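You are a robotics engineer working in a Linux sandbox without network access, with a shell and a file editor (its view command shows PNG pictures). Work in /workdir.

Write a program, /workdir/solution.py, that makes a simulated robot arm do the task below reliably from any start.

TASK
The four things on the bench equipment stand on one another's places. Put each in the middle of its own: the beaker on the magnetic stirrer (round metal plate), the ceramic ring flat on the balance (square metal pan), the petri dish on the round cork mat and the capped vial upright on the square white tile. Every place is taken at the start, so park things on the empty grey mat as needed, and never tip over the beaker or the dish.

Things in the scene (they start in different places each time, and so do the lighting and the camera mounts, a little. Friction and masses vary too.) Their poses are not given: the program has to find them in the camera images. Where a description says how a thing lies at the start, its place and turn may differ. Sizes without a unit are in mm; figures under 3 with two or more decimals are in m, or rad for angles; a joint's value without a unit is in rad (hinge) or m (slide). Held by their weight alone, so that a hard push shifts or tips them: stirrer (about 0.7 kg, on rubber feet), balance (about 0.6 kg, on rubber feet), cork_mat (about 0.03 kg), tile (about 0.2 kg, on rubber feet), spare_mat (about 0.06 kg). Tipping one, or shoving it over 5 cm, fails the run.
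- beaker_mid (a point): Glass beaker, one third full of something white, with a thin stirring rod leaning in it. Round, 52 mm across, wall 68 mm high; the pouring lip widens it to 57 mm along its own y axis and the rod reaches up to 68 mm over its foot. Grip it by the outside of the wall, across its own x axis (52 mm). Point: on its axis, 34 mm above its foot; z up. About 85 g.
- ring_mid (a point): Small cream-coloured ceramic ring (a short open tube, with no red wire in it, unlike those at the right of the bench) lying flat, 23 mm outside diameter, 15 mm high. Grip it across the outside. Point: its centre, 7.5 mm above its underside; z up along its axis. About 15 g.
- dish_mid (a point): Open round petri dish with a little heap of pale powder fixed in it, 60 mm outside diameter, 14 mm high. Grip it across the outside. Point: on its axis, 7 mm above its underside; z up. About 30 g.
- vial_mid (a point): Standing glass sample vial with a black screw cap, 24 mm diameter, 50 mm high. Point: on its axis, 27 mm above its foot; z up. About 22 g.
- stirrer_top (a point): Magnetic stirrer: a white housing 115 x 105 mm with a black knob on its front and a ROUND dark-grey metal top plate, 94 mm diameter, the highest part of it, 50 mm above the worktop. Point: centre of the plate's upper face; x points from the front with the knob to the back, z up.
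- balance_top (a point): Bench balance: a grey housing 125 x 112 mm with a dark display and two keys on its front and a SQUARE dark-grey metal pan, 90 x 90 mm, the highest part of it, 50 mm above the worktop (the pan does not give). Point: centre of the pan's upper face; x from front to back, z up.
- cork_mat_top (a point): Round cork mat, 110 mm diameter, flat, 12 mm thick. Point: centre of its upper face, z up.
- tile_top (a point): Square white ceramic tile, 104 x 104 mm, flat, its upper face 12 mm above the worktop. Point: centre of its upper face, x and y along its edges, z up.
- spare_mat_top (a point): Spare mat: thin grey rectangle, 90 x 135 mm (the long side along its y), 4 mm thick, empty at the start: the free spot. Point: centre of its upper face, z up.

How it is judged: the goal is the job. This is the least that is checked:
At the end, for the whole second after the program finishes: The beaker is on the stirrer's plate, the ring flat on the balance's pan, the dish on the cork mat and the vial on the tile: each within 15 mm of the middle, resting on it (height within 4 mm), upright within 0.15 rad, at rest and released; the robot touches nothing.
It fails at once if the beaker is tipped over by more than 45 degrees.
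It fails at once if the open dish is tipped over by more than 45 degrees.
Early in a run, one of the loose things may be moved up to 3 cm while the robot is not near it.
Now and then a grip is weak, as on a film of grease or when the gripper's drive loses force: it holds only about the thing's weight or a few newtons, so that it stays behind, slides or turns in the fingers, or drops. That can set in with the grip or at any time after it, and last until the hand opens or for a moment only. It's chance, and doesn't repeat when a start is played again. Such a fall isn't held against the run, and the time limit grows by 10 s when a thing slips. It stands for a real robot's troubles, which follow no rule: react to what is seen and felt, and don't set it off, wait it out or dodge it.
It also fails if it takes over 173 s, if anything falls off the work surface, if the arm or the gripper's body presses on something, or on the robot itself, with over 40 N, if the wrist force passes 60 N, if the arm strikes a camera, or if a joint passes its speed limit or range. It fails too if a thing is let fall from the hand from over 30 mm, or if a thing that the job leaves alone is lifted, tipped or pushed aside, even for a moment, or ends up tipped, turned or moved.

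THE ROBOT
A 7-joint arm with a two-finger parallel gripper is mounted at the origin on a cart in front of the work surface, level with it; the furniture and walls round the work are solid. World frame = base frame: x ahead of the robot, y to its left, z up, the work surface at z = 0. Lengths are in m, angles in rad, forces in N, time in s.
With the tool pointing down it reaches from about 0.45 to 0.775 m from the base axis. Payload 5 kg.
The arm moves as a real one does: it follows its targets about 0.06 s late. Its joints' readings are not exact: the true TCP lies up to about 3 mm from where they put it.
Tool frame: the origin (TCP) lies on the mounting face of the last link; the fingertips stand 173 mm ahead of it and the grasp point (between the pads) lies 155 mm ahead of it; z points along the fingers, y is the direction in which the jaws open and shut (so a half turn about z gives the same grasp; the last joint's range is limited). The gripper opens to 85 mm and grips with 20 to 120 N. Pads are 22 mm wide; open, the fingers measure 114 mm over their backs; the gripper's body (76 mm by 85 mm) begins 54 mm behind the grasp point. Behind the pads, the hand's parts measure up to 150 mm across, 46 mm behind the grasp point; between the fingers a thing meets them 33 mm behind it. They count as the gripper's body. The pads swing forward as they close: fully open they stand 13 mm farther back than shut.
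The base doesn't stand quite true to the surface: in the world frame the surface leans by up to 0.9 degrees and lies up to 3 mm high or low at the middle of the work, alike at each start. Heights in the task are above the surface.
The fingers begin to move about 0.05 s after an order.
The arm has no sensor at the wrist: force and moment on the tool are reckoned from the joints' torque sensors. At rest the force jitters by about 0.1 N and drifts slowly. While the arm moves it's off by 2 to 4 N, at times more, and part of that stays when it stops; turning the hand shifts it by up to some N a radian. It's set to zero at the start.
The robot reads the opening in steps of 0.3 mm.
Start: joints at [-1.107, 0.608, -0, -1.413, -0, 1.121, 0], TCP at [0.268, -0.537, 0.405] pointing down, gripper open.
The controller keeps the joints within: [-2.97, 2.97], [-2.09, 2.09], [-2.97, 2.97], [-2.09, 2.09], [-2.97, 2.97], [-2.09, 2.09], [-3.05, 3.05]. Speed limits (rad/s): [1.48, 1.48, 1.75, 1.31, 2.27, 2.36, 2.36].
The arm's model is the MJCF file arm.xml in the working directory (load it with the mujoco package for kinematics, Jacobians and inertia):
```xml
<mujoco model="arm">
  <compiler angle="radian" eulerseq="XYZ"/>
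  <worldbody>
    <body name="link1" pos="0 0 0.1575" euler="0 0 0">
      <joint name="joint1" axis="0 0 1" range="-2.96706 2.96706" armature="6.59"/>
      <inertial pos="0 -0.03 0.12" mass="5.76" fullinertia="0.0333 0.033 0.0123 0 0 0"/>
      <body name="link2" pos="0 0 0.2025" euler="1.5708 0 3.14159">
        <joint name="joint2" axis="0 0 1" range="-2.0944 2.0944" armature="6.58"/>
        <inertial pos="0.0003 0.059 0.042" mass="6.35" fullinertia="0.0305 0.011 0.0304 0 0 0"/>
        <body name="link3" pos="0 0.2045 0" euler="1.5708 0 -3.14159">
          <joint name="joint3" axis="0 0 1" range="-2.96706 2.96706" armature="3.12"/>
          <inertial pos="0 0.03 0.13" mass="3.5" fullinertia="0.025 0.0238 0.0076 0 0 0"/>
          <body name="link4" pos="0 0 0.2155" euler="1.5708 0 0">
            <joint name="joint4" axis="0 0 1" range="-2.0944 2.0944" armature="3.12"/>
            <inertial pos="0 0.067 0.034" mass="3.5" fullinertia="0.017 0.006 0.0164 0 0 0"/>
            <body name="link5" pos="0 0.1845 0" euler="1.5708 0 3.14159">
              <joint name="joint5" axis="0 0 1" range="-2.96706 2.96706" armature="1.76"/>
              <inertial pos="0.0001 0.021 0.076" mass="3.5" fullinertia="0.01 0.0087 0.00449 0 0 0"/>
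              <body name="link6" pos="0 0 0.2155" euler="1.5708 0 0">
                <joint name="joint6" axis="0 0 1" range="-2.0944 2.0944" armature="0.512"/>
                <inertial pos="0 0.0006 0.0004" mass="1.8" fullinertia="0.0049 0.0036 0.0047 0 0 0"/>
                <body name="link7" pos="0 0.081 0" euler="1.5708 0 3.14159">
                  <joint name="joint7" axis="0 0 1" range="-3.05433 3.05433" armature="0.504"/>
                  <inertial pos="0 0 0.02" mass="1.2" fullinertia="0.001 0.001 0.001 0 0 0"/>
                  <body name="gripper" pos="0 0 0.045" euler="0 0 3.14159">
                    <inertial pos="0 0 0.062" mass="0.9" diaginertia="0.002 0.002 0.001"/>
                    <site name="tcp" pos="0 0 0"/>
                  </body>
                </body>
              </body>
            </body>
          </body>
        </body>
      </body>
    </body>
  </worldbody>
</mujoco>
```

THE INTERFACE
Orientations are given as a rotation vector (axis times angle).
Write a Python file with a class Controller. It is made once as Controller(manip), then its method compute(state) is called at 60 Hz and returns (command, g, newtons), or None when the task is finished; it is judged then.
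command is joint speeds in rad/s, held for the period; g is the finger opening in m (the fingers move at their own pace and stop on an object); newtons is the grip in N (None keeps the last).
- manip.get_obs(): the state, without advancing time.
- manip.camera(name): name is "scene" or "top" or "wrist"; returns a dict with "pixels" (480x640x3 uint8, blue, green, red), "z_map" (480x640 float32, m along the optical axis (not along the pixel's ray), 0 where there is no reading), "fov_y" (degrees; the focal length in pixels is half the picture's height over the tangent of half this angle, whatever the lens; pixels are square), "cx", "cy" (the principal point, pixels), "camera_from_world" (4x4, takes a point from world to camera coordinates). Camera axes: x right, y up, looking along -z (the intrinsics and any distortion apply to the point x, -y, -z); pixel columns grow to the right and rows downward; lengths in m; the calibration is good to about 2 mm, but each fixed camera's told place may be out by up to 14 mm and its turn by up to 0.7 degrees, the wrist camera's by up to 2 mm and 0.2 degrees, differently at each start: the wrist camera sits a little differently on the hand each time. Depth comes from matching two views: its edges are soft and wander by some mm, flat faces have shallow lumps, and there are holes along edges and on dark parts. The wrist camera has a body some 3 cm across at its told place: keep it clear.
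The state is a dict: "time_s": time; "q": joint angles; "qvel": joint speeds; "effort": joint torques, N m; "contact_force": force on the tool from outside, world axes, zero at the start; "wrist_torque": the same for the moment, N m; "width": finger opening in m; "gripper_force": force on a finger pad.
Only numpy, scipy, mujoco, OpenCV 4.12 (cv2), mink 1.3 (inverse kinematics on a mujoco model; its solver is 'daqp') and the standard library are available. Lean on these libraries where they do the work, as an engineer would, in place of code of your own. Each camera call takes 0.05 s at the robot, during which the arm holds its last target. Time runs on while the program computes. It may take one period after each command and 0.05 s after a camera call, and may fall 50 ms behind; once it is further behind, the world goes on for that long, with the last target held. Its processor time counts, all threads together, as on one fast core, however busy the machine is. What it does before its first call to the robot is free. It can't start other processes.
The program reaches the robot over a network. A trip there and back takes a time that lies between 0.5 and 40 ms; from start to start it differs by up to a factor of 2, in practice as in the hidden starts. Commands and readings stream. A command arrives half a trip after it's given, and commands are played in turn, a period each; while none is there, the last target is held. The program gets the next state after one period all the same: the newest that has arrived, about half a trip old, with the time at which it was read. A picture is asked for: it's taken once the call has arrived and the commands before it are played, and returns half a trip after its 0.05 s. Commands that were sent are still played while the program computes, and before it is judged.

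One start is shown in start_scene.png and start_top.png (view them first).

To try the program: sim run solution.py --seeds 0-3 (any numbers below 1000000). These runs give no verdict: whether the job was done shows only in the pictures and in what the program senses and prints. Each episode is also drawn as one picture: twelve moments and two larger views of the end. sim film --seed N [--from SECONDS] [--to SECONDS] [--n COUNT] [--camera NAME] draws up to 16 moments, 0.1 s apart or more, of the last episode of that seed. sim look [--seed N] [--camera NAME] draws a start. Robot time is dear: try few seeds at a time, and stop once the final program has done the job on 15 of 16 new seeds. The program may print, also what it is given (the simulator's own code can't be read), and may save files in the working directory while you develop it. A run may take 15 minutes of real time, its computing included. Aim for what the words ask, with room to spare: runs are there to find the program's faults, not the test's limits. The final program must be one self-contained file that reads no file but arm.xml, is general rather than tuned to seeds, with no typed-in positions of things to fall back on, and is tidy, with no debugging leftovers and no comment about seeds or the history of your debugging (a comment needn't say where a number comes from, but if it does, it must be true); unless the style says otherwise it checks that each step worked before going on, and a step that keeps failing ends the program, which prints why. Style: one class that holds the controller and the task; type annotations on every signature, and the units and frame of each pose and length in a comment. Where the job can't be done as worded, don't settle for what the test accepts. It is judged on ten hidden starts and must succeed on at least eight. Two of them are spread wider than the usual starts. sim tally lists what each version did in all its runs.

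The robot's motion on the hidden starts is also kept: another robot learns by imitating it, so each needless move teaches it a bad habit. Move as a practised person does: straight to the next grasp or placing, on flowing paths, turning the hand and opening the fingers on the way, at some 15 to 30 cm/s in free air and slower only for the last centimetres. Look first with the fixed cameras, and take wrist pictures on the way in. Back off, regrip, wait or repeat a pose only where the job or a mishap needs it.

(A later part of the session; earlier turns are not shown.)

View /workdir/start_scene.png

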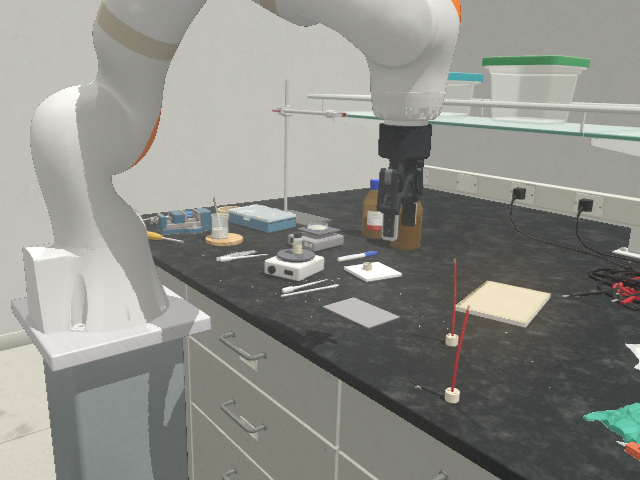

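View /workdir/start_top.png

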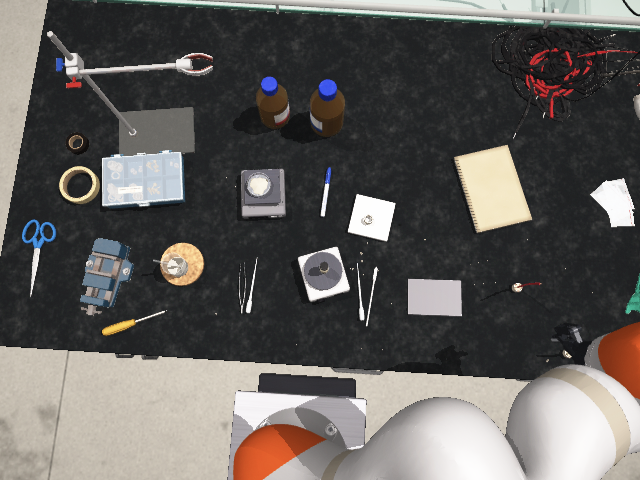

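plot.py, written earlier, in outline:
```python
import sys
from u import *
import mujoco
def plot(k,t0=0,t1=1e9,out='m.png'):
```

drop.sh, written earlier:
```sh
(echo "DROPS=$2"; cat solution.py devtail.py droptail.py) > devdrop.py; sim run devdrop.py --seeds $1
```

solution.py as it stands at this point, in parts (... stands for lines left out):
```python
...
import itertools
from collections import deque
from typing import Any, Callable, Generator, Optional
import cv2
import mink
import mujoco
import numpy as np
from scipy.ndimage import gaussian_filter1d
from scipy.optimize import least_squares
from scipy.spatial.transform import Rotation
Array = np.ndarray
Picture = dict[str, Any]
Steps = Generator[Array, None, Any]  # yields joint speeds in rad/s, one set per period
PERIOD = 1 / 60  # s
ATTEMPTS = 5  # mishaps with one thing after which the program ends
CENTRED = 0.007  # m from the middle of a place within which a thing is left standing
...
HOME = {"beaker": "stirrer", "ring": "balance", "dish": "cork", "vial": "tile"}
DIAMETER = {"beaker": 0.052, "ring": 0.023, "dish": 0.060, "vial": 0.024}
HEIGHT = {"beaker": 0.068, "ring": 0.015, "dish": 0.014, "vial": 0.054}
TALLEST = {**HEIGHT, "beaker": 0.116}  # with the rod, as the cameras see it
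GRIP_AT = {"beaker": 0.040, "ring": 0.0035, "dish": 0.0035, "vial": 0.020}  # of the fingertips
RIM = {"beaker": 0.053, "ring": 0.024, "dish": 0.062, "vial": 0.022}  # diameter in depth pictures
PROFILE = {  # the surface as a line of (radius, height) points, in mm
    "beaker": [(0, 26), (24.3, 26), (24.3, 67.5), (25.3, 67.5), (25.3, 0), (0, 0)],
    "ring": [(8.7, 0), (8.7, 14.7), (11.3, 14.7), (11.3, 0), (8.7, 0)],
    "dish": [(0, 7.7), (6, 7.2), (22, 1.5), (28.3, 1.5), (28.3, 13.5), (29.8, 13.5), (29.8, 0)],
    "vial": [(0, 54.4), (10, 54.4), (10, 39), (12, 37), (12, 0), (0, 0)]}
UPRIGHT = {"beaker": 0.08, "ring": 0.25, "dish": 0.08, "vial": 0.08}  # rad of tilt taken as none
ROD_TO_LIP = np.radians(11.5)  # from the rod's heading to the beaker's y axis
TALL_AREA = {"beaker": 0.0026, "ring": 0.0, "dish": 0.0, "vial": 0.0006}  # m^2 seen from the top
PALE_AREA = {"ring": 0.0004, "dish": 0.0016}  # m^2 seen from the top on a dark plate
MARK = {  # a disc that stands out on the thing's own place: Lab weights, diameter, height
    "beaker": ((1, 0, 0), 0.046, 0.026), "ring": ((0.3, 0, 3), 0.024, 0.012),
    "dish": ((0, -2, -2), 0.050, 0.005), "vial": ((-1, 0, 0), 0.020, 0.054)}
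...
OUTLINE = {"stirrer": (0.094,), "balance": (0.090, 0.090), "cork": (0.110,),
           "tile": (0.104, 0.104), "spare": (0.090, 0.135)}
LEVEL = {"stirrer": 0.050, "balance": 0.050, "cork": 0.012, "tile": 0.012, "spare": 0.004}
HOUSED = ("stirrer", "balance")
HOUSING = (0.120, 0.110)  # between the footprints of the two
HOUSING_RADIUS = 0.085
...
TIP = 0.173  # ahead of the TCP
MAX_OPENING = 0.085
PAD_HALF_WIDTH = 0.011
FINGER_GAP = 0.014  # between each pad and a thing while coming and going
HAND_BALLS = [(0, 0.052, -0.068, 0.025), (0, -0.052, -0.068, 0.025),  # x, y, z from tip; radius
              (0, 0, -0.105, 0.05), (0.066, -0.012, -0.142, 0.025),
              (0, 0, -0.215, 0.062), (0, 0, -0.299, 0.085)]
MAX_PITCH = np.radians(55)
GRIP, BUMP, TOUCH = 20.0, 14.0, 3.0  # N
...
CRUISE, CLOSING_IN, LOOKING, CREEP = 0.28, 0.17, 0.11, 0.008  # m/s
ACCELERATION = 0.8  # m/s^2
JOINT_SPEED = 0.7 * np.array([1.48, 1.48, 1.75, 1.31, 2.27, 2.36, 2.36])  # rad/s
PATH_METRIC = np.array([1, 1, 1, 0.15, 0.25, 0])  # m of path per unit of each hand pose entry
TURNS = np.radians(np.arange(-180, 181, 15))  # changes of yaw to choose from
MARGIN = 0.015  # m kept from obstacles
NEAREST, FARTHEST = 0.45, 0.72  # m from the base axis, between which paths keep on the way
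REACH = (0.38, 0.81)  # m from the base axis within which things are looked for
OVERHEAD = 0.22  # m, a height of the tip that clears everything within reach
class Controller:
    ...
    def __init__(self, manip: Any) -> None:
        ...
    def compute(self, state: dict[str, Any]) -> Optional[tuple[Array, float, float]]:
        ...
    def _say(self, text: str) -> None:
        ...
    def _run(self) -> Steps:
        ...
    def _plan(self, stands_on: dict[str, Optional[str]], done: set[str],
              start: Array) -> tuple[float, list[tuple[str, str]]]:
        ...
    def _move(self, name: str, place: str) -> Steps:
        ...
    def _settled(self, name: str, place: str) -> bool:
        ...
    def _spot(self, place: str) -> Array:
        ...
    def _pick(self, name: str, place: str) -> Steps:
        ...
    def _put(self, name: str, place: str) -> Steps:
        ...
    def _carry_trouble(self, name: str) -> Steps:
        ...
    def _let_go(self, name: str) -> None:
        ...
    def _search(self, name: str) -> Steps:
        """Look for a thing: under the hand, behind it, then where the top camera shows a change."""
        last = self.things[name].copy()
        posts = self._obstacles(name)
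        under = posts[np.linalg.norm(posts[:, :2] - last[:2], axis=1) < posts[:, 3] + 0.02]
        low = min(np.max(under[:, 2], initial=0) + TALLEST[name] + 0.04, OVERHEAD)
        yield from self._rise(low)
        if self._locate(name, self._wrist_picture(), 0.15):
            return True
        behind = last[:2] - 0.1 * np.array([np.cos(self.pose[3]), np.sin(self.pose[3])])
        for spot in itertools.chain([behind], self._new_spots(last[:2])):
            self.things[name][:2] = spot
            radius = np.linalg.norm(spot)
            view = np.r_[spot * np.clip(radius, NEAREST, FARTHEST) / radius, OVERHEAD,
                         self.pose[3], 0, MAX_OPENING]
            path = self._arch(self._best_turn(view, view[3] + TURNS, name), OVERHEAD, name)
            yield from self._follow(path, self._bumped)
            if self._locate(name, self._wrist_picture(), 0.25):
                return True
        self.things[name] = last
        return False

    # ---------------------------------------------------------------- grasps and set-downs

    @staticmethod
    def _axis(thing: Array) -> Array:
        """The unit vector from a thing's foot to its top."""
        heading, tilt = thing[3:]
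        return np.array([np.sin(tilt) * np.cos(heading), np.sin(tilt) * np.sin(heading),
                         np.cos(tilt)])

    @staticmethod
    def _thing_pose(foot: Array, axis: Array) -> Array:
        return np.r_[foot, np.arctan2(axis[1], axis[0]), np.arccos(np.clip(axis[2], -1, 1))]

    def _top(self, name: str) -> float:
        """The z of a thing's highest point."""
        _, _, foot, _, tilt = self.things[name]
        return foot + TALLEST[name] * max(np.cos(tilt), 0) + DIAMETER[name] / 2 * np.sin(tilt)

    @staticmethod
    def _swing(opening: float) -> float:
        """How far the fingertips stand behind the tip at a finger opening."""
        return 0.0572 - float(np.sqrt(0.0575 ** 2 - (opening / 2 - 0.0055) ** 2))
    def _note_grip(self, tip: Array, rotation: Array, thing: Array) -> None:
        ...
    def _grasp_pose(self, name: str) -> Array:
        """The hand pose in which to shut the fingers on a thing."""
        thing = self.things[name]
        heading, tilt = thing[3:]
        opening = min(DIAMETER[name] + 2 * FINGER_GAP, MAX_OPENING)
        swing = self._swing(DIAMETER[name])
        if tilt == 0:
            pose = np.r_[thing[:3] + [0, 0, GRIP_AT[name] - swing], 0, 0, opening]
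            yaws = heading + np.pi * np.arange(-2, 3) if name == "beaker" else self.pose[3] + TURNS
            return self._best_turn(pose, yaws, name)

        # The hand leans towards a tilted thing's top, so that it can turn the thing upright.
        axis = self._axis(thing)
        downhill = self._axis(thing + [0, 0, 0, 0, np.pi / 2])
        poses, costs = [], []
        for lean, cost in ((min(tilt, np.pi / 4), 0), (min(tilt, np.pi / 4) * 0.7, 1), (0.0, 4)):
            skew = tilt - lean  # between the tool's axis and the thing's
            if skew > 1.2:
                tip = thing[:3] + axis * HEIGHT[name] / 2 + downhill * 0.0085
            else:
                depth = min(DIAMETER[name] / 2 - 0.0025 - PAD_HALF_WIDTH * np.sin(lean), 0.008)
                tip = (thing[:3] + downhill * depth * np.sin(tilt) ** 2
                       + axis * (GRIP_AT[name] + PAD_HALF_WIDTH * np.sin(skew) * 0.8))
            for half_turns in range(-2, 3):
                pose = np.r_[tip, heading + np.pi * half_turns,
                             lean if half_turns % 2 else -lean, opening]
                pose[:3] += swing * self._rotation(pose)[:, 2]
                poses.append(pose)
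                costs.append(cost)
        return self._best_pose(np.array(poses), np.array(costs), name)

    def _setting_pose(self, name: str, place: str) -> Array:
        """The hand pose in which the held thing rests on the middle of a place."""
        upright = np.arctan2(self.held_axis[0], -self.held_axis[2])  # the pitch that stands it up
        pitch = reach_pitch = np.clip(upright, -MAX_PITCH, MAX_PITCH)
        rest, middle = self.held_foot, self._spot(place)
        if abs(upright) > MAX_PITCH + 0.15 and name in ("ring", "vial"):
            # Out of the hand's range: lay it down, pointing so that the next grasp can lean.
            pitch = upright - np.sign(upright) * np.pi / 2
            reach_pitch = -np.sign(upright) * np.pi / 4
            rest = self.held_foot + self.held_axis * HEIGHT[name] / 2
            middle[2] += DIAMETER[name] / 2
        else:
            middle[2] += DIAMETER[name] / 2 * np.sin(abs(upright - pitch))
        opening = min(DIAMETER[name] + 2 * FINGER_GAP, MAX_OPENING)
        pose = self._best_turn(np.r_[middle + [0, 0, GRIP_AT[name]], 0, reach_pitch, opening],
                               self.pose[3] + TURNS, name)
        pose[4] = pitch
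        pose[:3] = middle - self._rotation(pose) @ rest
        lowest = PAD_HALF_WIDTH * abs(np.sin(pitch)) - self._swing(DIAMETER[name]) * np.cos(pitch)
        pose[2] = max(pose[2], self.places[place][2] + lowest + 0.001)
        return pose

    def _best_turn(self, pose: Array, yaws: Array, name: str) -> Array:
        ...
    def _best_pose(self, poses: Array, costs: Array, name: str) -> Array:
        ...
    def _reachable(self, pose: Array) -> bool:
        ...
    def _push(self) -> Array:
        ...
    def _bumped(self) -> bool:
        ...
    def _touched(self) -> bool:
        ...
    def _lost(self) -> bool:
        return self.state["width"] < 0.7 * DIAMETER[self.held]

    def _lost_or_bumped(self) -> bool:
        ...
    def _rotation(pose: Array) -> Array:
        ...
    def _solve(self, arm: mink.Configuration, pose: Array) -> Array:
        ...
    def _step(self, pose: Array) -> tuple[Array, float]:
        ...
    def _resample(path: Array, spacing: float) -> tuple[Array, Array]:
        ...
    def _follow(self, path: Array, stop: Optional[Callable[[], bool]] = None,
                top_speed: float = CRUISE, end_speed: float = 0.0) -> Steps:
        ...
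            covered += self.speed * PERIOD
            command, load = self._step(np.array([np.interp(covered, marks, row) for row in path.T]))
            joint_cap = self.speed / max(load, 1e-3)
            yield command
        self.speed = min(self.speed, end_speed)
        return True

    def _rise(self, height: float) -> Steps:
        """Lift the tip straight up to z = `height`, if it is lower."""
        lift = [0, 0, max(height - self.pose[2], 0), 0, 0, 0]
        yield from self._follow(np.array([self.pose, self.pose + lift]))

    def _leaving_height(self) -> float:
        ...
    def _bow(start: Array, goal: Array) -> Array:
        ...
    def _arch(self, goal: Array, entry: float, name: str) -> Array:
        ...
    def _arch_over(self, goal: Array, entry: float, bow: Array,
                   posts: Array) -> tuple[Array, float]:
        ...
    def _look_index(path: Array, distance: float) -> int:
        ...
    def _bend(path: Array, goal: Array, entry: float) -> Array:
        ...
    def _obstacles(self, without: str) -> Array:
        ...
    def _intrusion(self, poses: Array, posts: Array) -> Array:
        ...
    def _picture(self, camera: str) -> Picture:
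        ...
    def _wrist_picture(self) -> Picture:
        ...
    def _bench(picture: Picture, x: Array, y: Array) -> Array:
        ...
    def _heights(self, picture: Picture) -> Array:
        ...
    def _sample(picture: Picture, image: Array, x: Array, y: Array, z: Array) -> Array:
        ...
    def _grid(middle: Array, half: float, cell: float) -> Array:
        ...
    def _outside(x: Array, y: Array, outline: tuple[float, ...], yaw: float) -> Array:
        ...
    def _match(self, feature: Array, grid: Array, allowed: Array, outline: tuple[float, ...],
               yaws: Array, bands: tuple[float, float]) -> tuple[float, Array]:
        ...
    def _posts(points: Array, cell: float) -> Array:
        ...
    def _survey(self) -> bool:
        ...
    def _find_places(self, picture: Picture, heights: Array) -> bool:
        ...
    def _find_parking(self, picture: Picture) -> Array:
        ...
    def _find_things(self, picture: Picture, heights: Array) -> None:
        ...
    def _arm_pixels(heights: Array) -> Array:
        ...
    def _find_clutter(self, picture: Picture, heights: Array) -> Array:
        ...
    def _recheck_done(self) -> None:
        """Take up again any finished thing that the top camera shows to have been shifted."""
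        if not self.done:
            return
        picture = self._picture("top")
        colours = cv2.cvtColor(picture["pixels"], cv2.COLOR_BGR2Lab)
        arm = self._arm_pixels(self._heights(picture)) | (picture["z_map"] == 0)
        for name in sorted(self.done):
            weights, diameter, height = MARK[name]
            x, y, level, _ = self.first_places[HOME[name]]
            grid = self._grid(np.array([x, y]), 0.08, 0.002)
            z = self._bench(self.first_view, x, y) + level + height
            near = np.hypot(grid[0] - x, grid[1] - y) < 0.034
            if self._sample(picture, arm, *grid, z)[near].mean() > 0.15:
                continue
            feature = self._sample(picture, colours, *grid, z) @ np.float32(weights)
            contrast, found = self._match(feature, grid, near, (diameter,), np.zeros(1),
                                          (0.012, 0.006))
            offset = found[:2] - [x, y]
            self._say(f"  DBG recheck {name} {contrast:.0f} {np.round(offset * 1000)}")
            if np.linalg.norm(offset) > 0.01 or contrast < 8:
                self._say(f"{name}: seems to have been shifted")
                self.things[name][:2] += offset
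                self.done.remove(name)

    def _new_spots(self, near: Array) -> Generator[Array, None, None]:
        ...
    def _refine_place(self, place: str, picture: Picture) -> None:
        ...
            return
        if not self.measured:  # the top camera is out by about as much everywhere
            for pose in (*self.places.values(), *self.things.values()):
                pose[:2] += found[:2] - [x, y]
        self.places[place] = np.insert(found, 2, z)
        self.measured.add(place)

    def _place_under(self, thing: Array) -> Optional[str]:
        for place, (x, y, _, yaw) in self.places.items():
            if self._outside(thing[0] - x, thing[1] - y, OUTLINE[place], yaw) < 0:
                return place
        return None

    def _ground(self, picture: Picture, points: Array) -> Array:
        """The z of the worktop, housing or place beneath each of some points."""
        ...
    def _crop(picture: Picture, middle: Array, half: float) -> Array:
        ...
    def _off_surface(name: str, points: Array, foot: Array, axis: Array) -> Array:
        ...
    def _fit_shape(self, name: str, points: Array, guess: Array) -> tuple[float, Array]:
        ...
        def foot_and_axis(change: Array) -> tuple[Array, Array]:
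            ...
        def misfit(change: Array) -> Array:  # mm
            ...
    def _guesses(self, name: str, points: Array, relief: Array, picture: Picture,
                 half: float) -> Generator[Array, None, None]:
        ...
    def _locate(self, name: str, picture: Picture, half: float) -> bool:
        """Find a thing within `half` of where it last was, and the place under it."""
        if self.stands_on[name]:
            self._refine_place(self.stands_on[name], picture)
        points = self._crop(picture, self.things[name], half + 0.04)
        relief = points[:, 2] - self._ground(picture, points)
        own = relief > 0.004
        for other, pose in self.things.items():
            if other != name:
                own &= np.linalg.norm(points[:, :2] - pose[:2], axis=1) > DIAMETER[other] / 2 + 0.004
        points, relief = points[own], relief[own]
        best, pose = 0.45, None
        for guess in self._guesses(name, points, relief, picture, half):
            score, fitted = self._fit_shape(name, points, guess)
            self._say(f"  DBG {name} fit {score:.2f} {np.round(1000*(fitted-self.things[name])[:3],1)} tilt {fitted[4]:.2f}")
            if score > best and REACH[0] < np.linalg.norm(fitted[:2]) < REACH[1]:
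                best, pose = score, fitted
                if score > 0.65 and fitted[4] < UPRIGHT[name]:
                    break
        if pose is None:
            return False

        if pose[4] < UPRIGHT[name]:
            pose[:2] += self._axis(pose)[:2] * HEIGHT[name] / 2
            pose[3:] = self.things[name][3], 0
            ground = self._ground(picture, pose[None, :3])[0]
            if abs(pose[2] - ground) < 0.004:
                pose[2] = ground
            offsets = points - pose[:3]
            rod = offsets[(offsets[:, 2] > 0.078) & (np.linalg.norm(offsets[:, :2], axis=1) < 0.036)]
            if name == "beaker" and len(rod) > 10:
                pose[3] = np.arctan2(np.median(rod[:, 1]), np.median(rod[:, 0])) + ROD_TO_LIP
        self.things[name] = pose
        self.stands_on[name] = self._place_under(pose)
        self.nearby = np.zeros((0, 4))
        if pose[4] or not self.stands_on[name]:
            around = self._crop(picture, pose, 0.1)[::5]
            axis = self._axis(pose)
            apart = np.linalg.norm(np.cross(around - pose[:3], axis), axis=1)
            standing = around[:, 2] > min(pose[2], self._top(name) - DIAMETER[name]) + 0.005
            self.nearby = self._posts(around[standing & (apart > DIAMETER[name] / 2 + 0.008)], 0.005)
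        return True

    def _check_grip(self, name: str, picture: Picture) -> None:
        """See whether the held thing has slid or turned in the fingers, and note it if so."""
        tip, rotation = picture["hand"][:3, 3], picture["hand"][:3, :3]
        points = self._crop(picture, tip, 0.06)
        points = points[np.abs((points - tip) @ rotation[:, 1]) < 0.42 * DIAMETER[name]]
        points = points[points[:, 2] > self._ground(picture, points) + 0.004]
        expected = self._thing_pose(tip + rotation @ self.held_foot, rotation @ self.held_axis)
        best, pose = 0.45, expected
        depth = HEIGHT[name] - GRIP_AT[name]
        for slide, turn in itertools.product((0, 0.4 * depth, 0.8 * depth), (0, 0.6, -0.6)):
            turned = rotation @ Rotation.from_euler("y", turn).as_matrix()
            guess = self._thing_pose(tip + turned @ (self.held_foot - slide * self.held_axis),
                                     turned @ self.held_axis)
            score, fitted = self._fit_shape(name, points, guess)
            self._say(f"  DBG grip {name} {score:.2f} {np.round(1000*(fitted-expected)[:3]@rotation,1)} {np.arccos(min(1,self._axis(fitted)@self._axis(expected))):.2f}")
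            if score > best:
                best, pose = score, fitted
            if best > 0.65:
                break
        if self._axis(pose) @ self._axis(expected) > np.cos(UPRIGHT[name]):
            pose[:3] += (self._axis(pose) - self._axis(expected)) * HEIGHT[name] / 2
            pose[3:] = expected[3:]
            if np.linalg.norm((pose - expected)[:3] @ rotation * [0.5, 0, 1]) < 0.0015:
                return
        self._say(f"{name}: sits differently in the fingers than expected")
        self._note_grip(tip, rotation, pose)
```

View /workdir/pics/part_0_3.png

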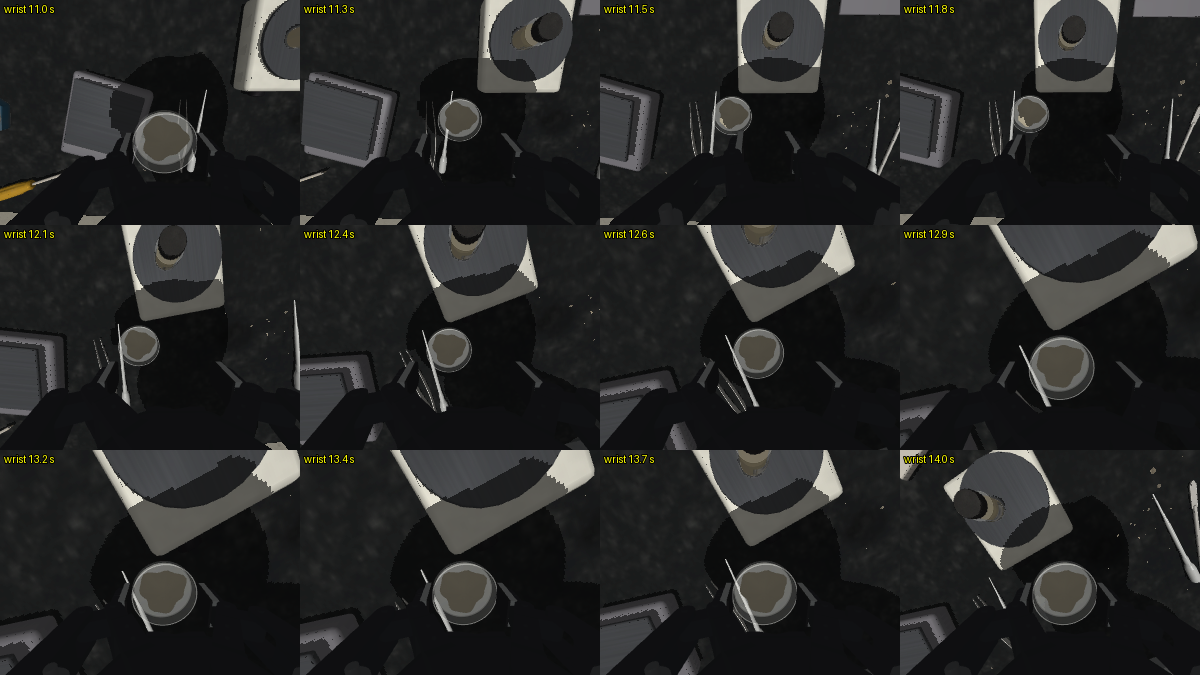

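```bash
cd /workdir; python - <<'E'
s=open('solution.py').read()
s=s.replace('''return self.state["width"] < 0.7 * DIAMETER[self.held]''','''return self.state["width"] < DIAMETER[self.held] - 0.0075''')
s=s.replace('''UPRIGHT = {"beaker": 0.08, "ring": 0.25, "dish": 0.08, "vial": 0.08}''','''UPRIGHT = {"beaker": 0.10, "ring": 0.25, "dish": 0.10, "vial": 0.10}''')
s=s.replace('''        yield from self._rise(low)
        if self._locate(name, self._wrist_picture(), 0.15):
            return True
''','''        landed = self.state["time_s"] + 0.4
        yield from self._rise(low)
        yield from self._hold(landed - self.state["time_s"])
        if (yield from self._watch(name, 0.15)):
            return True
''')
s=s.replace('''            if self._locate(name, self._wrist_picture(), 0.25):
                return True
        self.things[name] = last
        return False
''','''            if (yield from self._watch(name, 0.25)):
                return True
        self.things[name] = last
        return False

    def _watch(self, name: str, half: float) -> Steps:
        """Locate a thing within `half` of where it was; if it is not upright, see it come to rest."""
        for _ in range(12):
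            before = self.things[name]
            if not self._locate(name, self._wrist_picture(), half):
                return False
            now = self.things[name]
            if now[4] == 0 or np.linalg.norm(self._middle(name, now)
                                             - self._middle(name, before)) < 0.002:
                break
            yield from self._hold(0.25)
        return True
''')
s=s.replace('''    def _top(self''','''    def _middle(self, name: str, thing: Array) -> Array:
        return thing[:3] + self._axis(thing) * HEIGHT[name] / 2

    def _top(self''')
s=s.replace('''    def _rise(self''','''    def _hold(self, seconds: float) -> Steps:
        for _ in range(round(seconds / PERIOD)):
            yield self._step(self.pose)[0]

    def _rise(self''')
s=s.replace('''            return self._best_turn(pose, yaws, name)

        # The hand leans''','''            return self._off_floor(self._best_turn(pose, yaws, name), name)

        # The hand leans''')
s=s.replace('''        return self._best_pose(np.array(poses), np.array(costs), name)
''','''        return self._off_floor(self._best_pose(np.array(poses), np.array(costs), name), name)

    def _fingertip_drop(self, pitch: float, name: str) -> float:
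        """How far the lowest corner of the fingertips is below the tip when shut on a thing."""
        return PAD_HALF_WIDTH * abs(np.sin(pitch)) - self._swing(DIAMETER[name]) * np.cos(pitch)

    def _off_floor(self, pose: Array, name: str) -> Array:
        """A grasp pose, raised a little if the fingertips would meet what lies beside the thing."""
        x, y, _ = np.abs((self.nearby[:, :3] - pose[:3]) @ self._rotation(pose * [1, 1, 1, 1, 0, 1])).T
        under = (x < PAD_HALF_WIDTH + 0.003) & (y < pose[5] / 2 + FINGER_GAP)
        floor = np.max(self.nearby[under, 2], initial=self._bottom(name, self.things[name]))
        lift = floor + 0.0025 + self._fingertip_drop(pose[4], name) - pose[2]
        return pose + [0, 0, np.clip(lift, 0, 0.006), 0, 0, 0]
''')
s=s.replace('''        lowest = PAD_HALF_WIDTH * abs(np.sin(pitch)) - self._swing(DIAMETER[name]) * np.cos(pitch)
        pose[2] = max(pose[2], self.places[place][2] + lowest + 0.001)
''','''        pose[2] = max(pose[2], self.places[place][2] + self._fingertip_drop(pitch, name) + 0.001)
''')
s=s.replace('''    @staticmethod
    def _swing(''','''    @staticmethod
    def _bottom(name: str, thing: Array) -> float:
        """The z of a thing's lowest point."""
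        _, _, foot, _, tilt = thing
        return foot + HEIGHT[name] * min(np.cos(tilt), 0) - DIAMETER[name] / 2 * np.sin(tilt)

    @staticmethod
    def _swing(''')
a=s.index("        if pose[4] < UPRIGHT[name]:\n            pose[:2] +=");b=s.index("    def _check_grip")
s=s[:a]+'''        middle = self._middle(name, pose)
        if pose[4] < UPRIGHT[name]:
            pose = np.r_[middle - [0, 0, HEIGHT[name] / 2], self.things[name][3], 0]
        elif abs(pose[4] - np.pi / 2) < UPRIGHT[name]:
            pose[4] = np.pi / 2
            pose[:3] = middle - self._axis(pose) * HEIGHT[name] / 2
        bottom = self._bottom(name, pose)
        gap = bottom - self._ground(picture, np.r_[middle[:2], bottom][None])[0]
        if abs(gap) < 0.003:
            pose[2] -= gap
        if name == "beaker" and not pose[4]:
            offsets = points - pose[:3]
            rod = offsets[(offsets[:, 2] > 0.078) & (np.hypot(*offsets[:, :2].T) < 0.036)]
            if len(rod) > 10:
                pose[3] = np.arctan2(np.median(rod[:, 1]), np.median(rod[:, 0])) + ROD_TO_LIP
        self.things[name] = pose
        self.stands_on[name] = self._place_under(middle)
        self.nearby = np.zeros((0, 4))
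        if pose[4] or not self.stands_on[name]:
            self.nearby = self._find_nearby(name, picture)
        return True

    def _find_nearby(self, name: str, picture: Picture) -> Array:
        """The obstacles round a thing, without its own points and those smeared off its edges."""
        pose = self.things[name]
        depth = cv2.medianBlur(picture["z_map"], 3)
        smeared = cv2.morphologyEx(depth, cv2.MORPH_GRADIENT, np.ones((3, 3))) > 0.004
        sharp = {"points": np.where(smeared[..., None], np.float32(np.nan), picture["points"])}
        points = self._crop(sharp, self._middle(name, pose), 0.1)[::3]
        points = points[points[:, 2] > self._bottom(name, pose) + 0.0025]
        apart = np.linalg.norm(np.cross(points - pose[:3], self._axis(pose)), axis=1)
        return self._posts(points[apart > DIAMETER[name] / 2 + 0.005], 0.005)

'''+s[b:]
s=s.replace('''    def _place_under(self, thing: Array) -> Optional[str]:
        for place, (x, y, _, yaw) in self.places.items():
            if self._outside(thing[0] - x, thing[1] - y,''','''    def _place_under(self, point: Array) -> Optional[str]:
        for place, (x, y, _, yaw) in self.places.items():
            if self._outside(point[0] - x, point[1] - y,''')
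open('solution.py','w').write(s)
E
sh drop.sh 3 "dict(vial=(0.7,8),ring=(0.9,8),dish=(0.8,8),beaker=(0.22,8))" | grep -v "DBG recheck"|grep -v template; python -c "
from plot import *
plot(6)"
```

View /workdir/m.png

```text
seed 3: ran (30.98 s, 0.39 s of it while the program computed)
  peaks (forces smoothed over 0.04 s; joint_speed as a share of its limit): {'wrist_N': 32.4, 'joint_speed': 0.82}
  printed:
      0.00 s  ring to spare
      1.52 s    DBG cork 1.31 [-6.   9.   0.1]
      1.52 s    DBG ring fit 0.88 [-0.5  2.9 -0.3] tilt 0.03
      3.33 s  INJECT ring at [ 0.54  -0.251  0.062 -1.107  0.     0.051]
      3.62 s  ring: slipped from the fingers
      4.02 s    DBG ring fit 0.85 [-39.6 -43.  -44.7] tilt 1.53
      4.02 s    DBG ring fit 0.86 [-39.7 -43.  -44.4] tilt 1.57
      4.32 s    DBG ring fit 0.88 [-0.   0.8 -0.5] tilt 1.56
      4.32 s    DBG ring fit 0.88 [-0.1  0.9 -0.2] tilt 1.60
      5.27 s    DBG ring fit 0.87 [ 0.1 -2.8 -1. ] tilt 1.52
      5.27 s    DBG ring fit 0.87 [-14.3  -6.2  -0.5] tilt 1.60
      7.27 s    DBG spare 1.30 [ 4.5 -3.  -0.2]
      7.27 s    DBG grip ring 0.91 [1.4 1.4 0.5] 0.04
      8.01 s    DBG spare 0.92 [0.  0.  0.2]
      8.01 s    DBG ring fit 0.90 [ 2.2 -0.4  0.2] tilt 1.53
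      8.01 s    DBG ring fit 0.89 [ 2.1 -0.5  0.3] tilt 1.55
      8.01 s  ring: not yet upright in the middle
      8.59 s    DBG spare 1.39 [ 0.   0.  -0.2]
      8.59 s    DBG ring fit 0.58 [-6.  -3.6 -6.5] tilt 0.39
      8.59 s    DBG ring fit 0.85 [-0.6 -0.7 -0.3] tilt 1.57
      8.59 s    DBG spare 1.36 [0. 0. 0.]
      8.59 s    DBG ring fit 0.89 [ 0.2  0.  -0.7] tilt 1.48
      8.59 s    DBG ring fit 0.89 [ 0.  -0.1 -0.1] tilt 1.59
     12.74 s    DBG spare 1.44 [3.  1.5 2.3]
     12.74 s    DBG grip ring 0.86 [ 4.2 -0.   2.6] 0.14
     12.74 s  ring: sits differently in the fingers than expected
     17.82 s    DBG spare 1.27 [-6.   0.  -2.3]
     17.82 s    DBG ring fit 0.93 [-1.4  1.9  0.1] tilt 0.06
     17.82 s  dish to cork
     20.17 s    DBG balance 1.38 [6.  4.5 0.6]
     20.17 s    DBG dish fit 0.94 [4.6 1.9 6.6] tilt 0.02
     21.65 s  INJECT dish at [ 0.439  0.198  0.127 -1.579  0.     0.085]
     21.93 s  dish: slipped from the fingers
     22.33 s    DBG dish fit 0.57 [  16.7    8.4 -107.7] tilt 0.08
     22.75 s    DBG dish fit 0.62 [-0.8 -1.9  0.2] tilt 0.08
     24.17 s  dish: the fingers shut to 48 mm
     24.62 s    DBG dish fit 0.64 [4.5 2.3 0.4] tilt 0.10
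     24.92 s    DBG dish fit 0.64 [-1.2  1.3  0.1] tilt 0.09
     24.92 s    DBG dish fit 0.63 [-1.2 -1.6 -0.1] tilt 0.08
     25.91 s  dish: the fingers shut to 46 mm
     26.36 s    DBG dish fit 0.61 [ 4.   1.5 -0.1] tilt 0.07
     26.36 s    DBG dish fit 0.66 [0.4 1.1 0.3] tilt 0.08
     27.38 s  dish: the fingers shut to 44 mm
     27.82 s    DBG dish fit 0.64 [ 7.6  3.3 -0.3] tilt 0.10
     27.82 s    DBG dish fit 0.66 [-2.5 -1.9  0.1] tilt 0.09
     29.15 s  dish: the fingers shut to 43 mm
     29.15 s  giving up: moving the dish keeps failing
    dump 6
seed 3 drawn, picture: /workdir/pics/film_47_3.png
1 run
```

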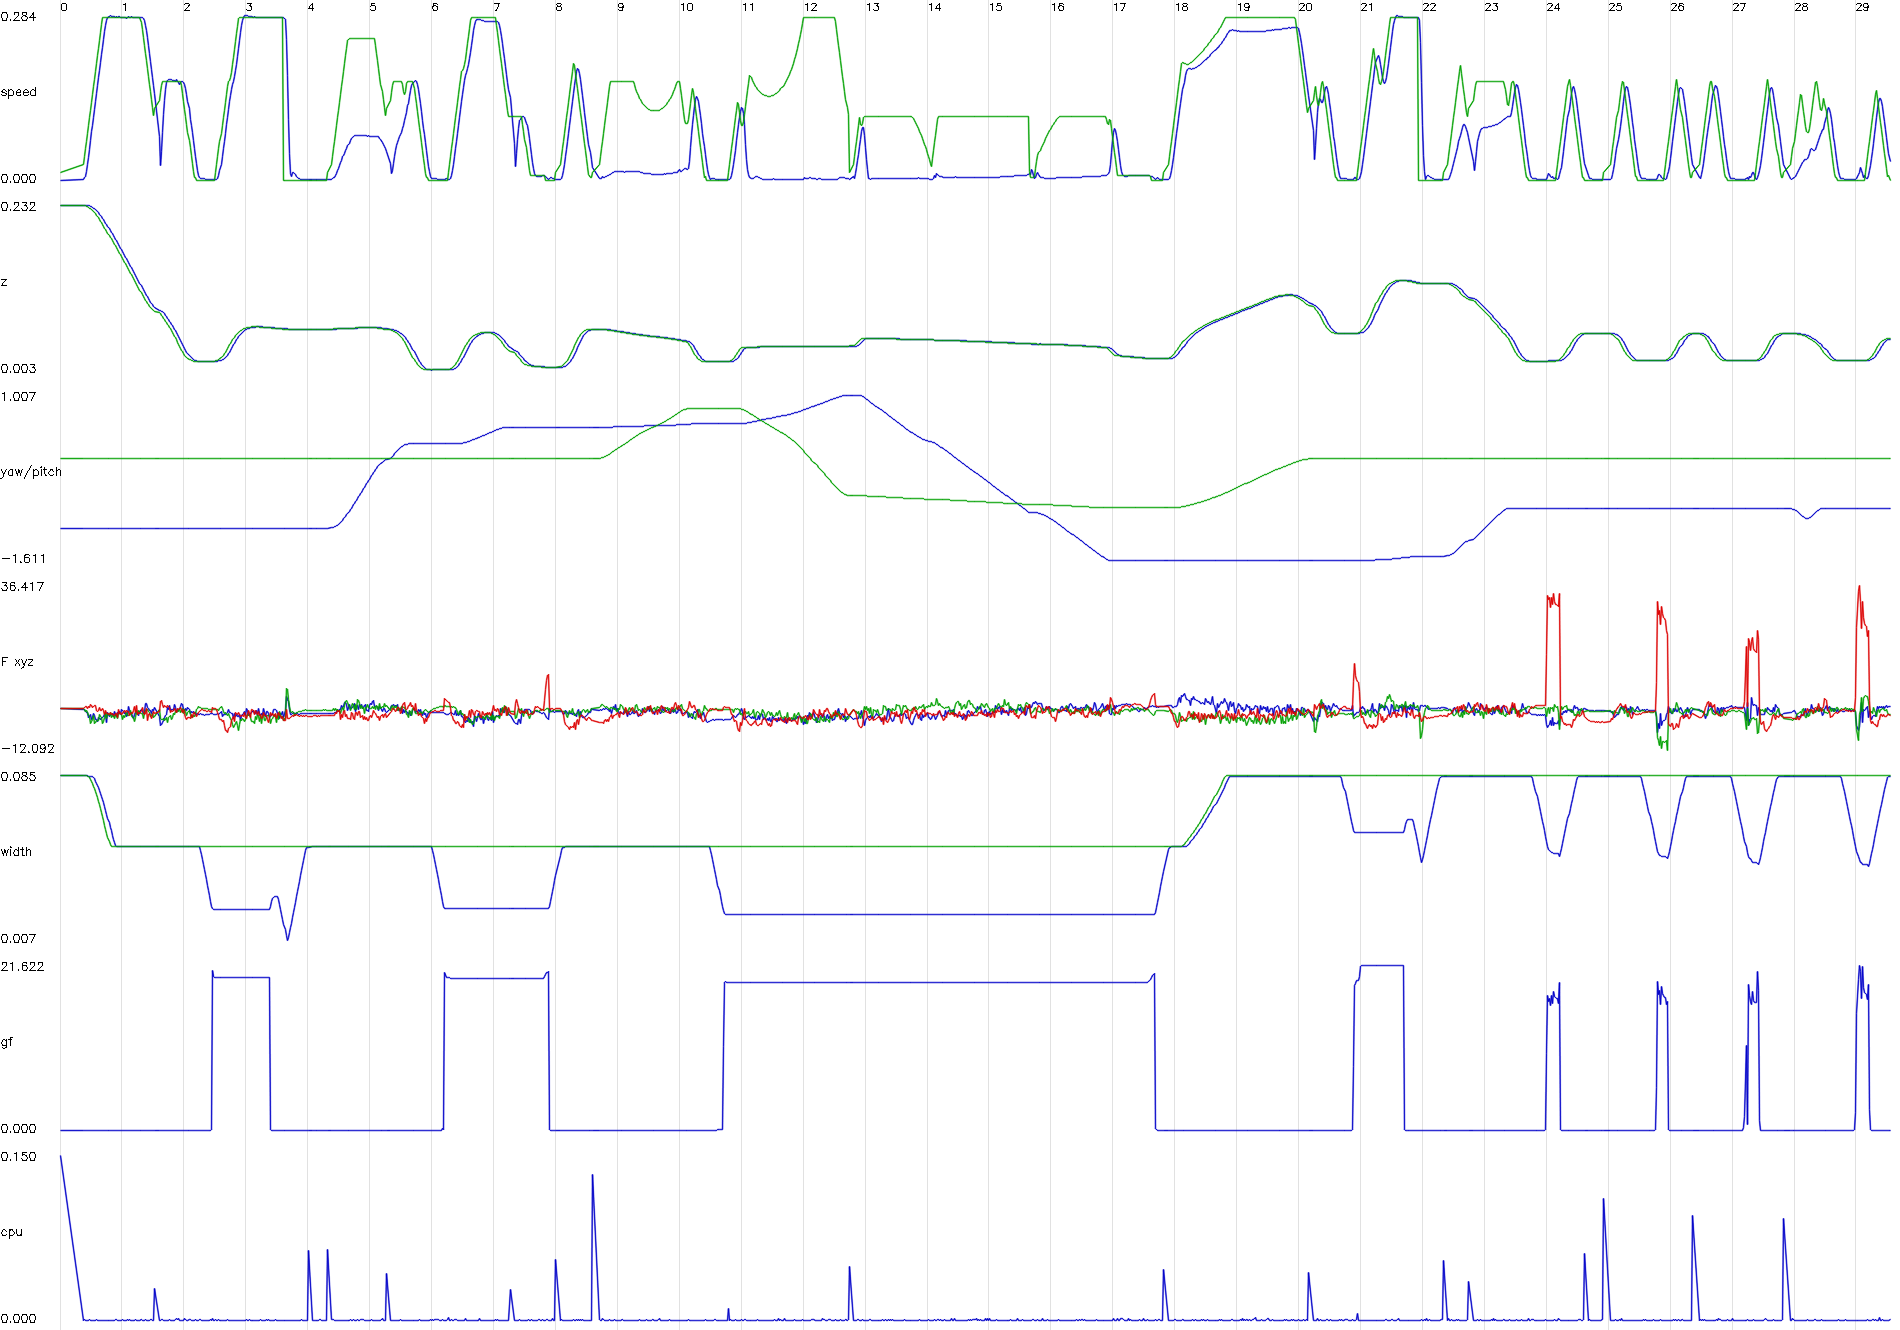

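```bash
cd /workdir; python -c "
from plot import *
d=load(6)
for i,s in enumerate(d['shots']): print(i,s['camera'],round(s['t'],2),s['pose'].round(3),s['things'].get('dish',np.zeros(1)).round(3))
shots(6,[3,5,7,10,14,16],full=True)"
```

View /workdir/m2.png

```text
0 wrist 0.0 [ 0.268 -0.537  0.232 -1.107  0.     0.085] [0.]
1 top 0.0 [ 0.268 -0.537  0.232 -1.107  0.     0.085] [0.]
2 wrist 1.52 [ 0.442 -0.41   0.086 -1.107  0.     0.051] [0.433 0.268 0.05  0.    0.   ]
3 wrist 4.02 [ 0.58  -0.187  0.06  -1.107  0.     0.051] [0.427 0.277 0.05  0.    0.   ]
4 wrist 4.32 [ 0.58  -0.187  0.06  -1.107  0.     0.051] [0.427 0.277 0.05  0.    0.   ]
5 wrist 5.27 [ 0.541 -0.224  0.06  -0.023  0.     0.051] [0.427 0.277 0.05  0.    0.   ]
6 wrist 7.27 [ 0.634 -0.101  0.031  0.496  0.     0.051] [0.427 0.277 0.05  0.    0.   ]
7 wrist 8.01 [ 0.641 -0.102  0.007  0.496  0.     0.051] [0.427 0.277 0.05  0.    0.   ]
8 wrist 8.59 [ 0.641 -0.102  0.06   0.496  0.     0.051] [0.427 0.277 0.05  0.    0.   ]
9 wrist 8.59 [ 0.641 -0.102  0.06   0.496  0.     0.051] [0.427 0.277 0.05  0.    0.   ]
10 wrist 12.74 [ 0.64  -0.103  0.037  1.007 -0.59   0.051] [0.427 0.277 0.05  0.    0.   ]
11 wrist 17.82 [ 0.644 -0.099  0.019 -1.611 -0.785  0.051] [0.427 0.277 0.05  0.    0.   ]
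12 wrist 20.17 [ 0.425  0.27   0.094 -1.611 -0.01   0.085] [0.427 0.277 0.05  0.    0.   ]
13 wrist 22.33 [ 0.444  0.124  0.123 -1.55   0.     0.085] [0.444 0.124 0.125 0.021 0.   ]
14 wrist 22.75 [ 0.449  0.127  0.102 -1.313  0.     0.085] [0.461 0.133 0.017 0.021 0.   ]
15 wrist 24.62 [ 0.461  0.131  0.054 -0.79   0.     0.085] [0.461 0.131 0.017 0.021 0.   ]
16 wrist 24.92 [ 0.461  0.131  0.054 -0.79   0.     0.085] [ 0.466  0.133  0.018 -0.16   0.105]
17 wrist 24.92 [ 0.461  0.131  0.054 -0.79   0.     0.085] [ 0.465  0.134  0.018 -0.16   0.   ]
18 wrist 26.36 [ 0.464  0.132  0.054 -0.79   0.     0.085] [ 0.464  0.132  0.018 -0.16   0.   ]
19 wrist 26.36 [ 0.464  0.132  0.054 -0.79   0.     0.085] [ 0.469  0.134  0.018 -0.16   0.   ]
20 wrist 27.82 [ 0.47   0.135  0.054 -0.79   0.     0.085] [ 0.47   0.135  0.018 -0.16   0.   ]
21 wrist 27.82 [ 0.47   0.135  0.054 -0.79   0.     0.085] [ 0.478  0.138  0.018 -0.16   0.   ]
```

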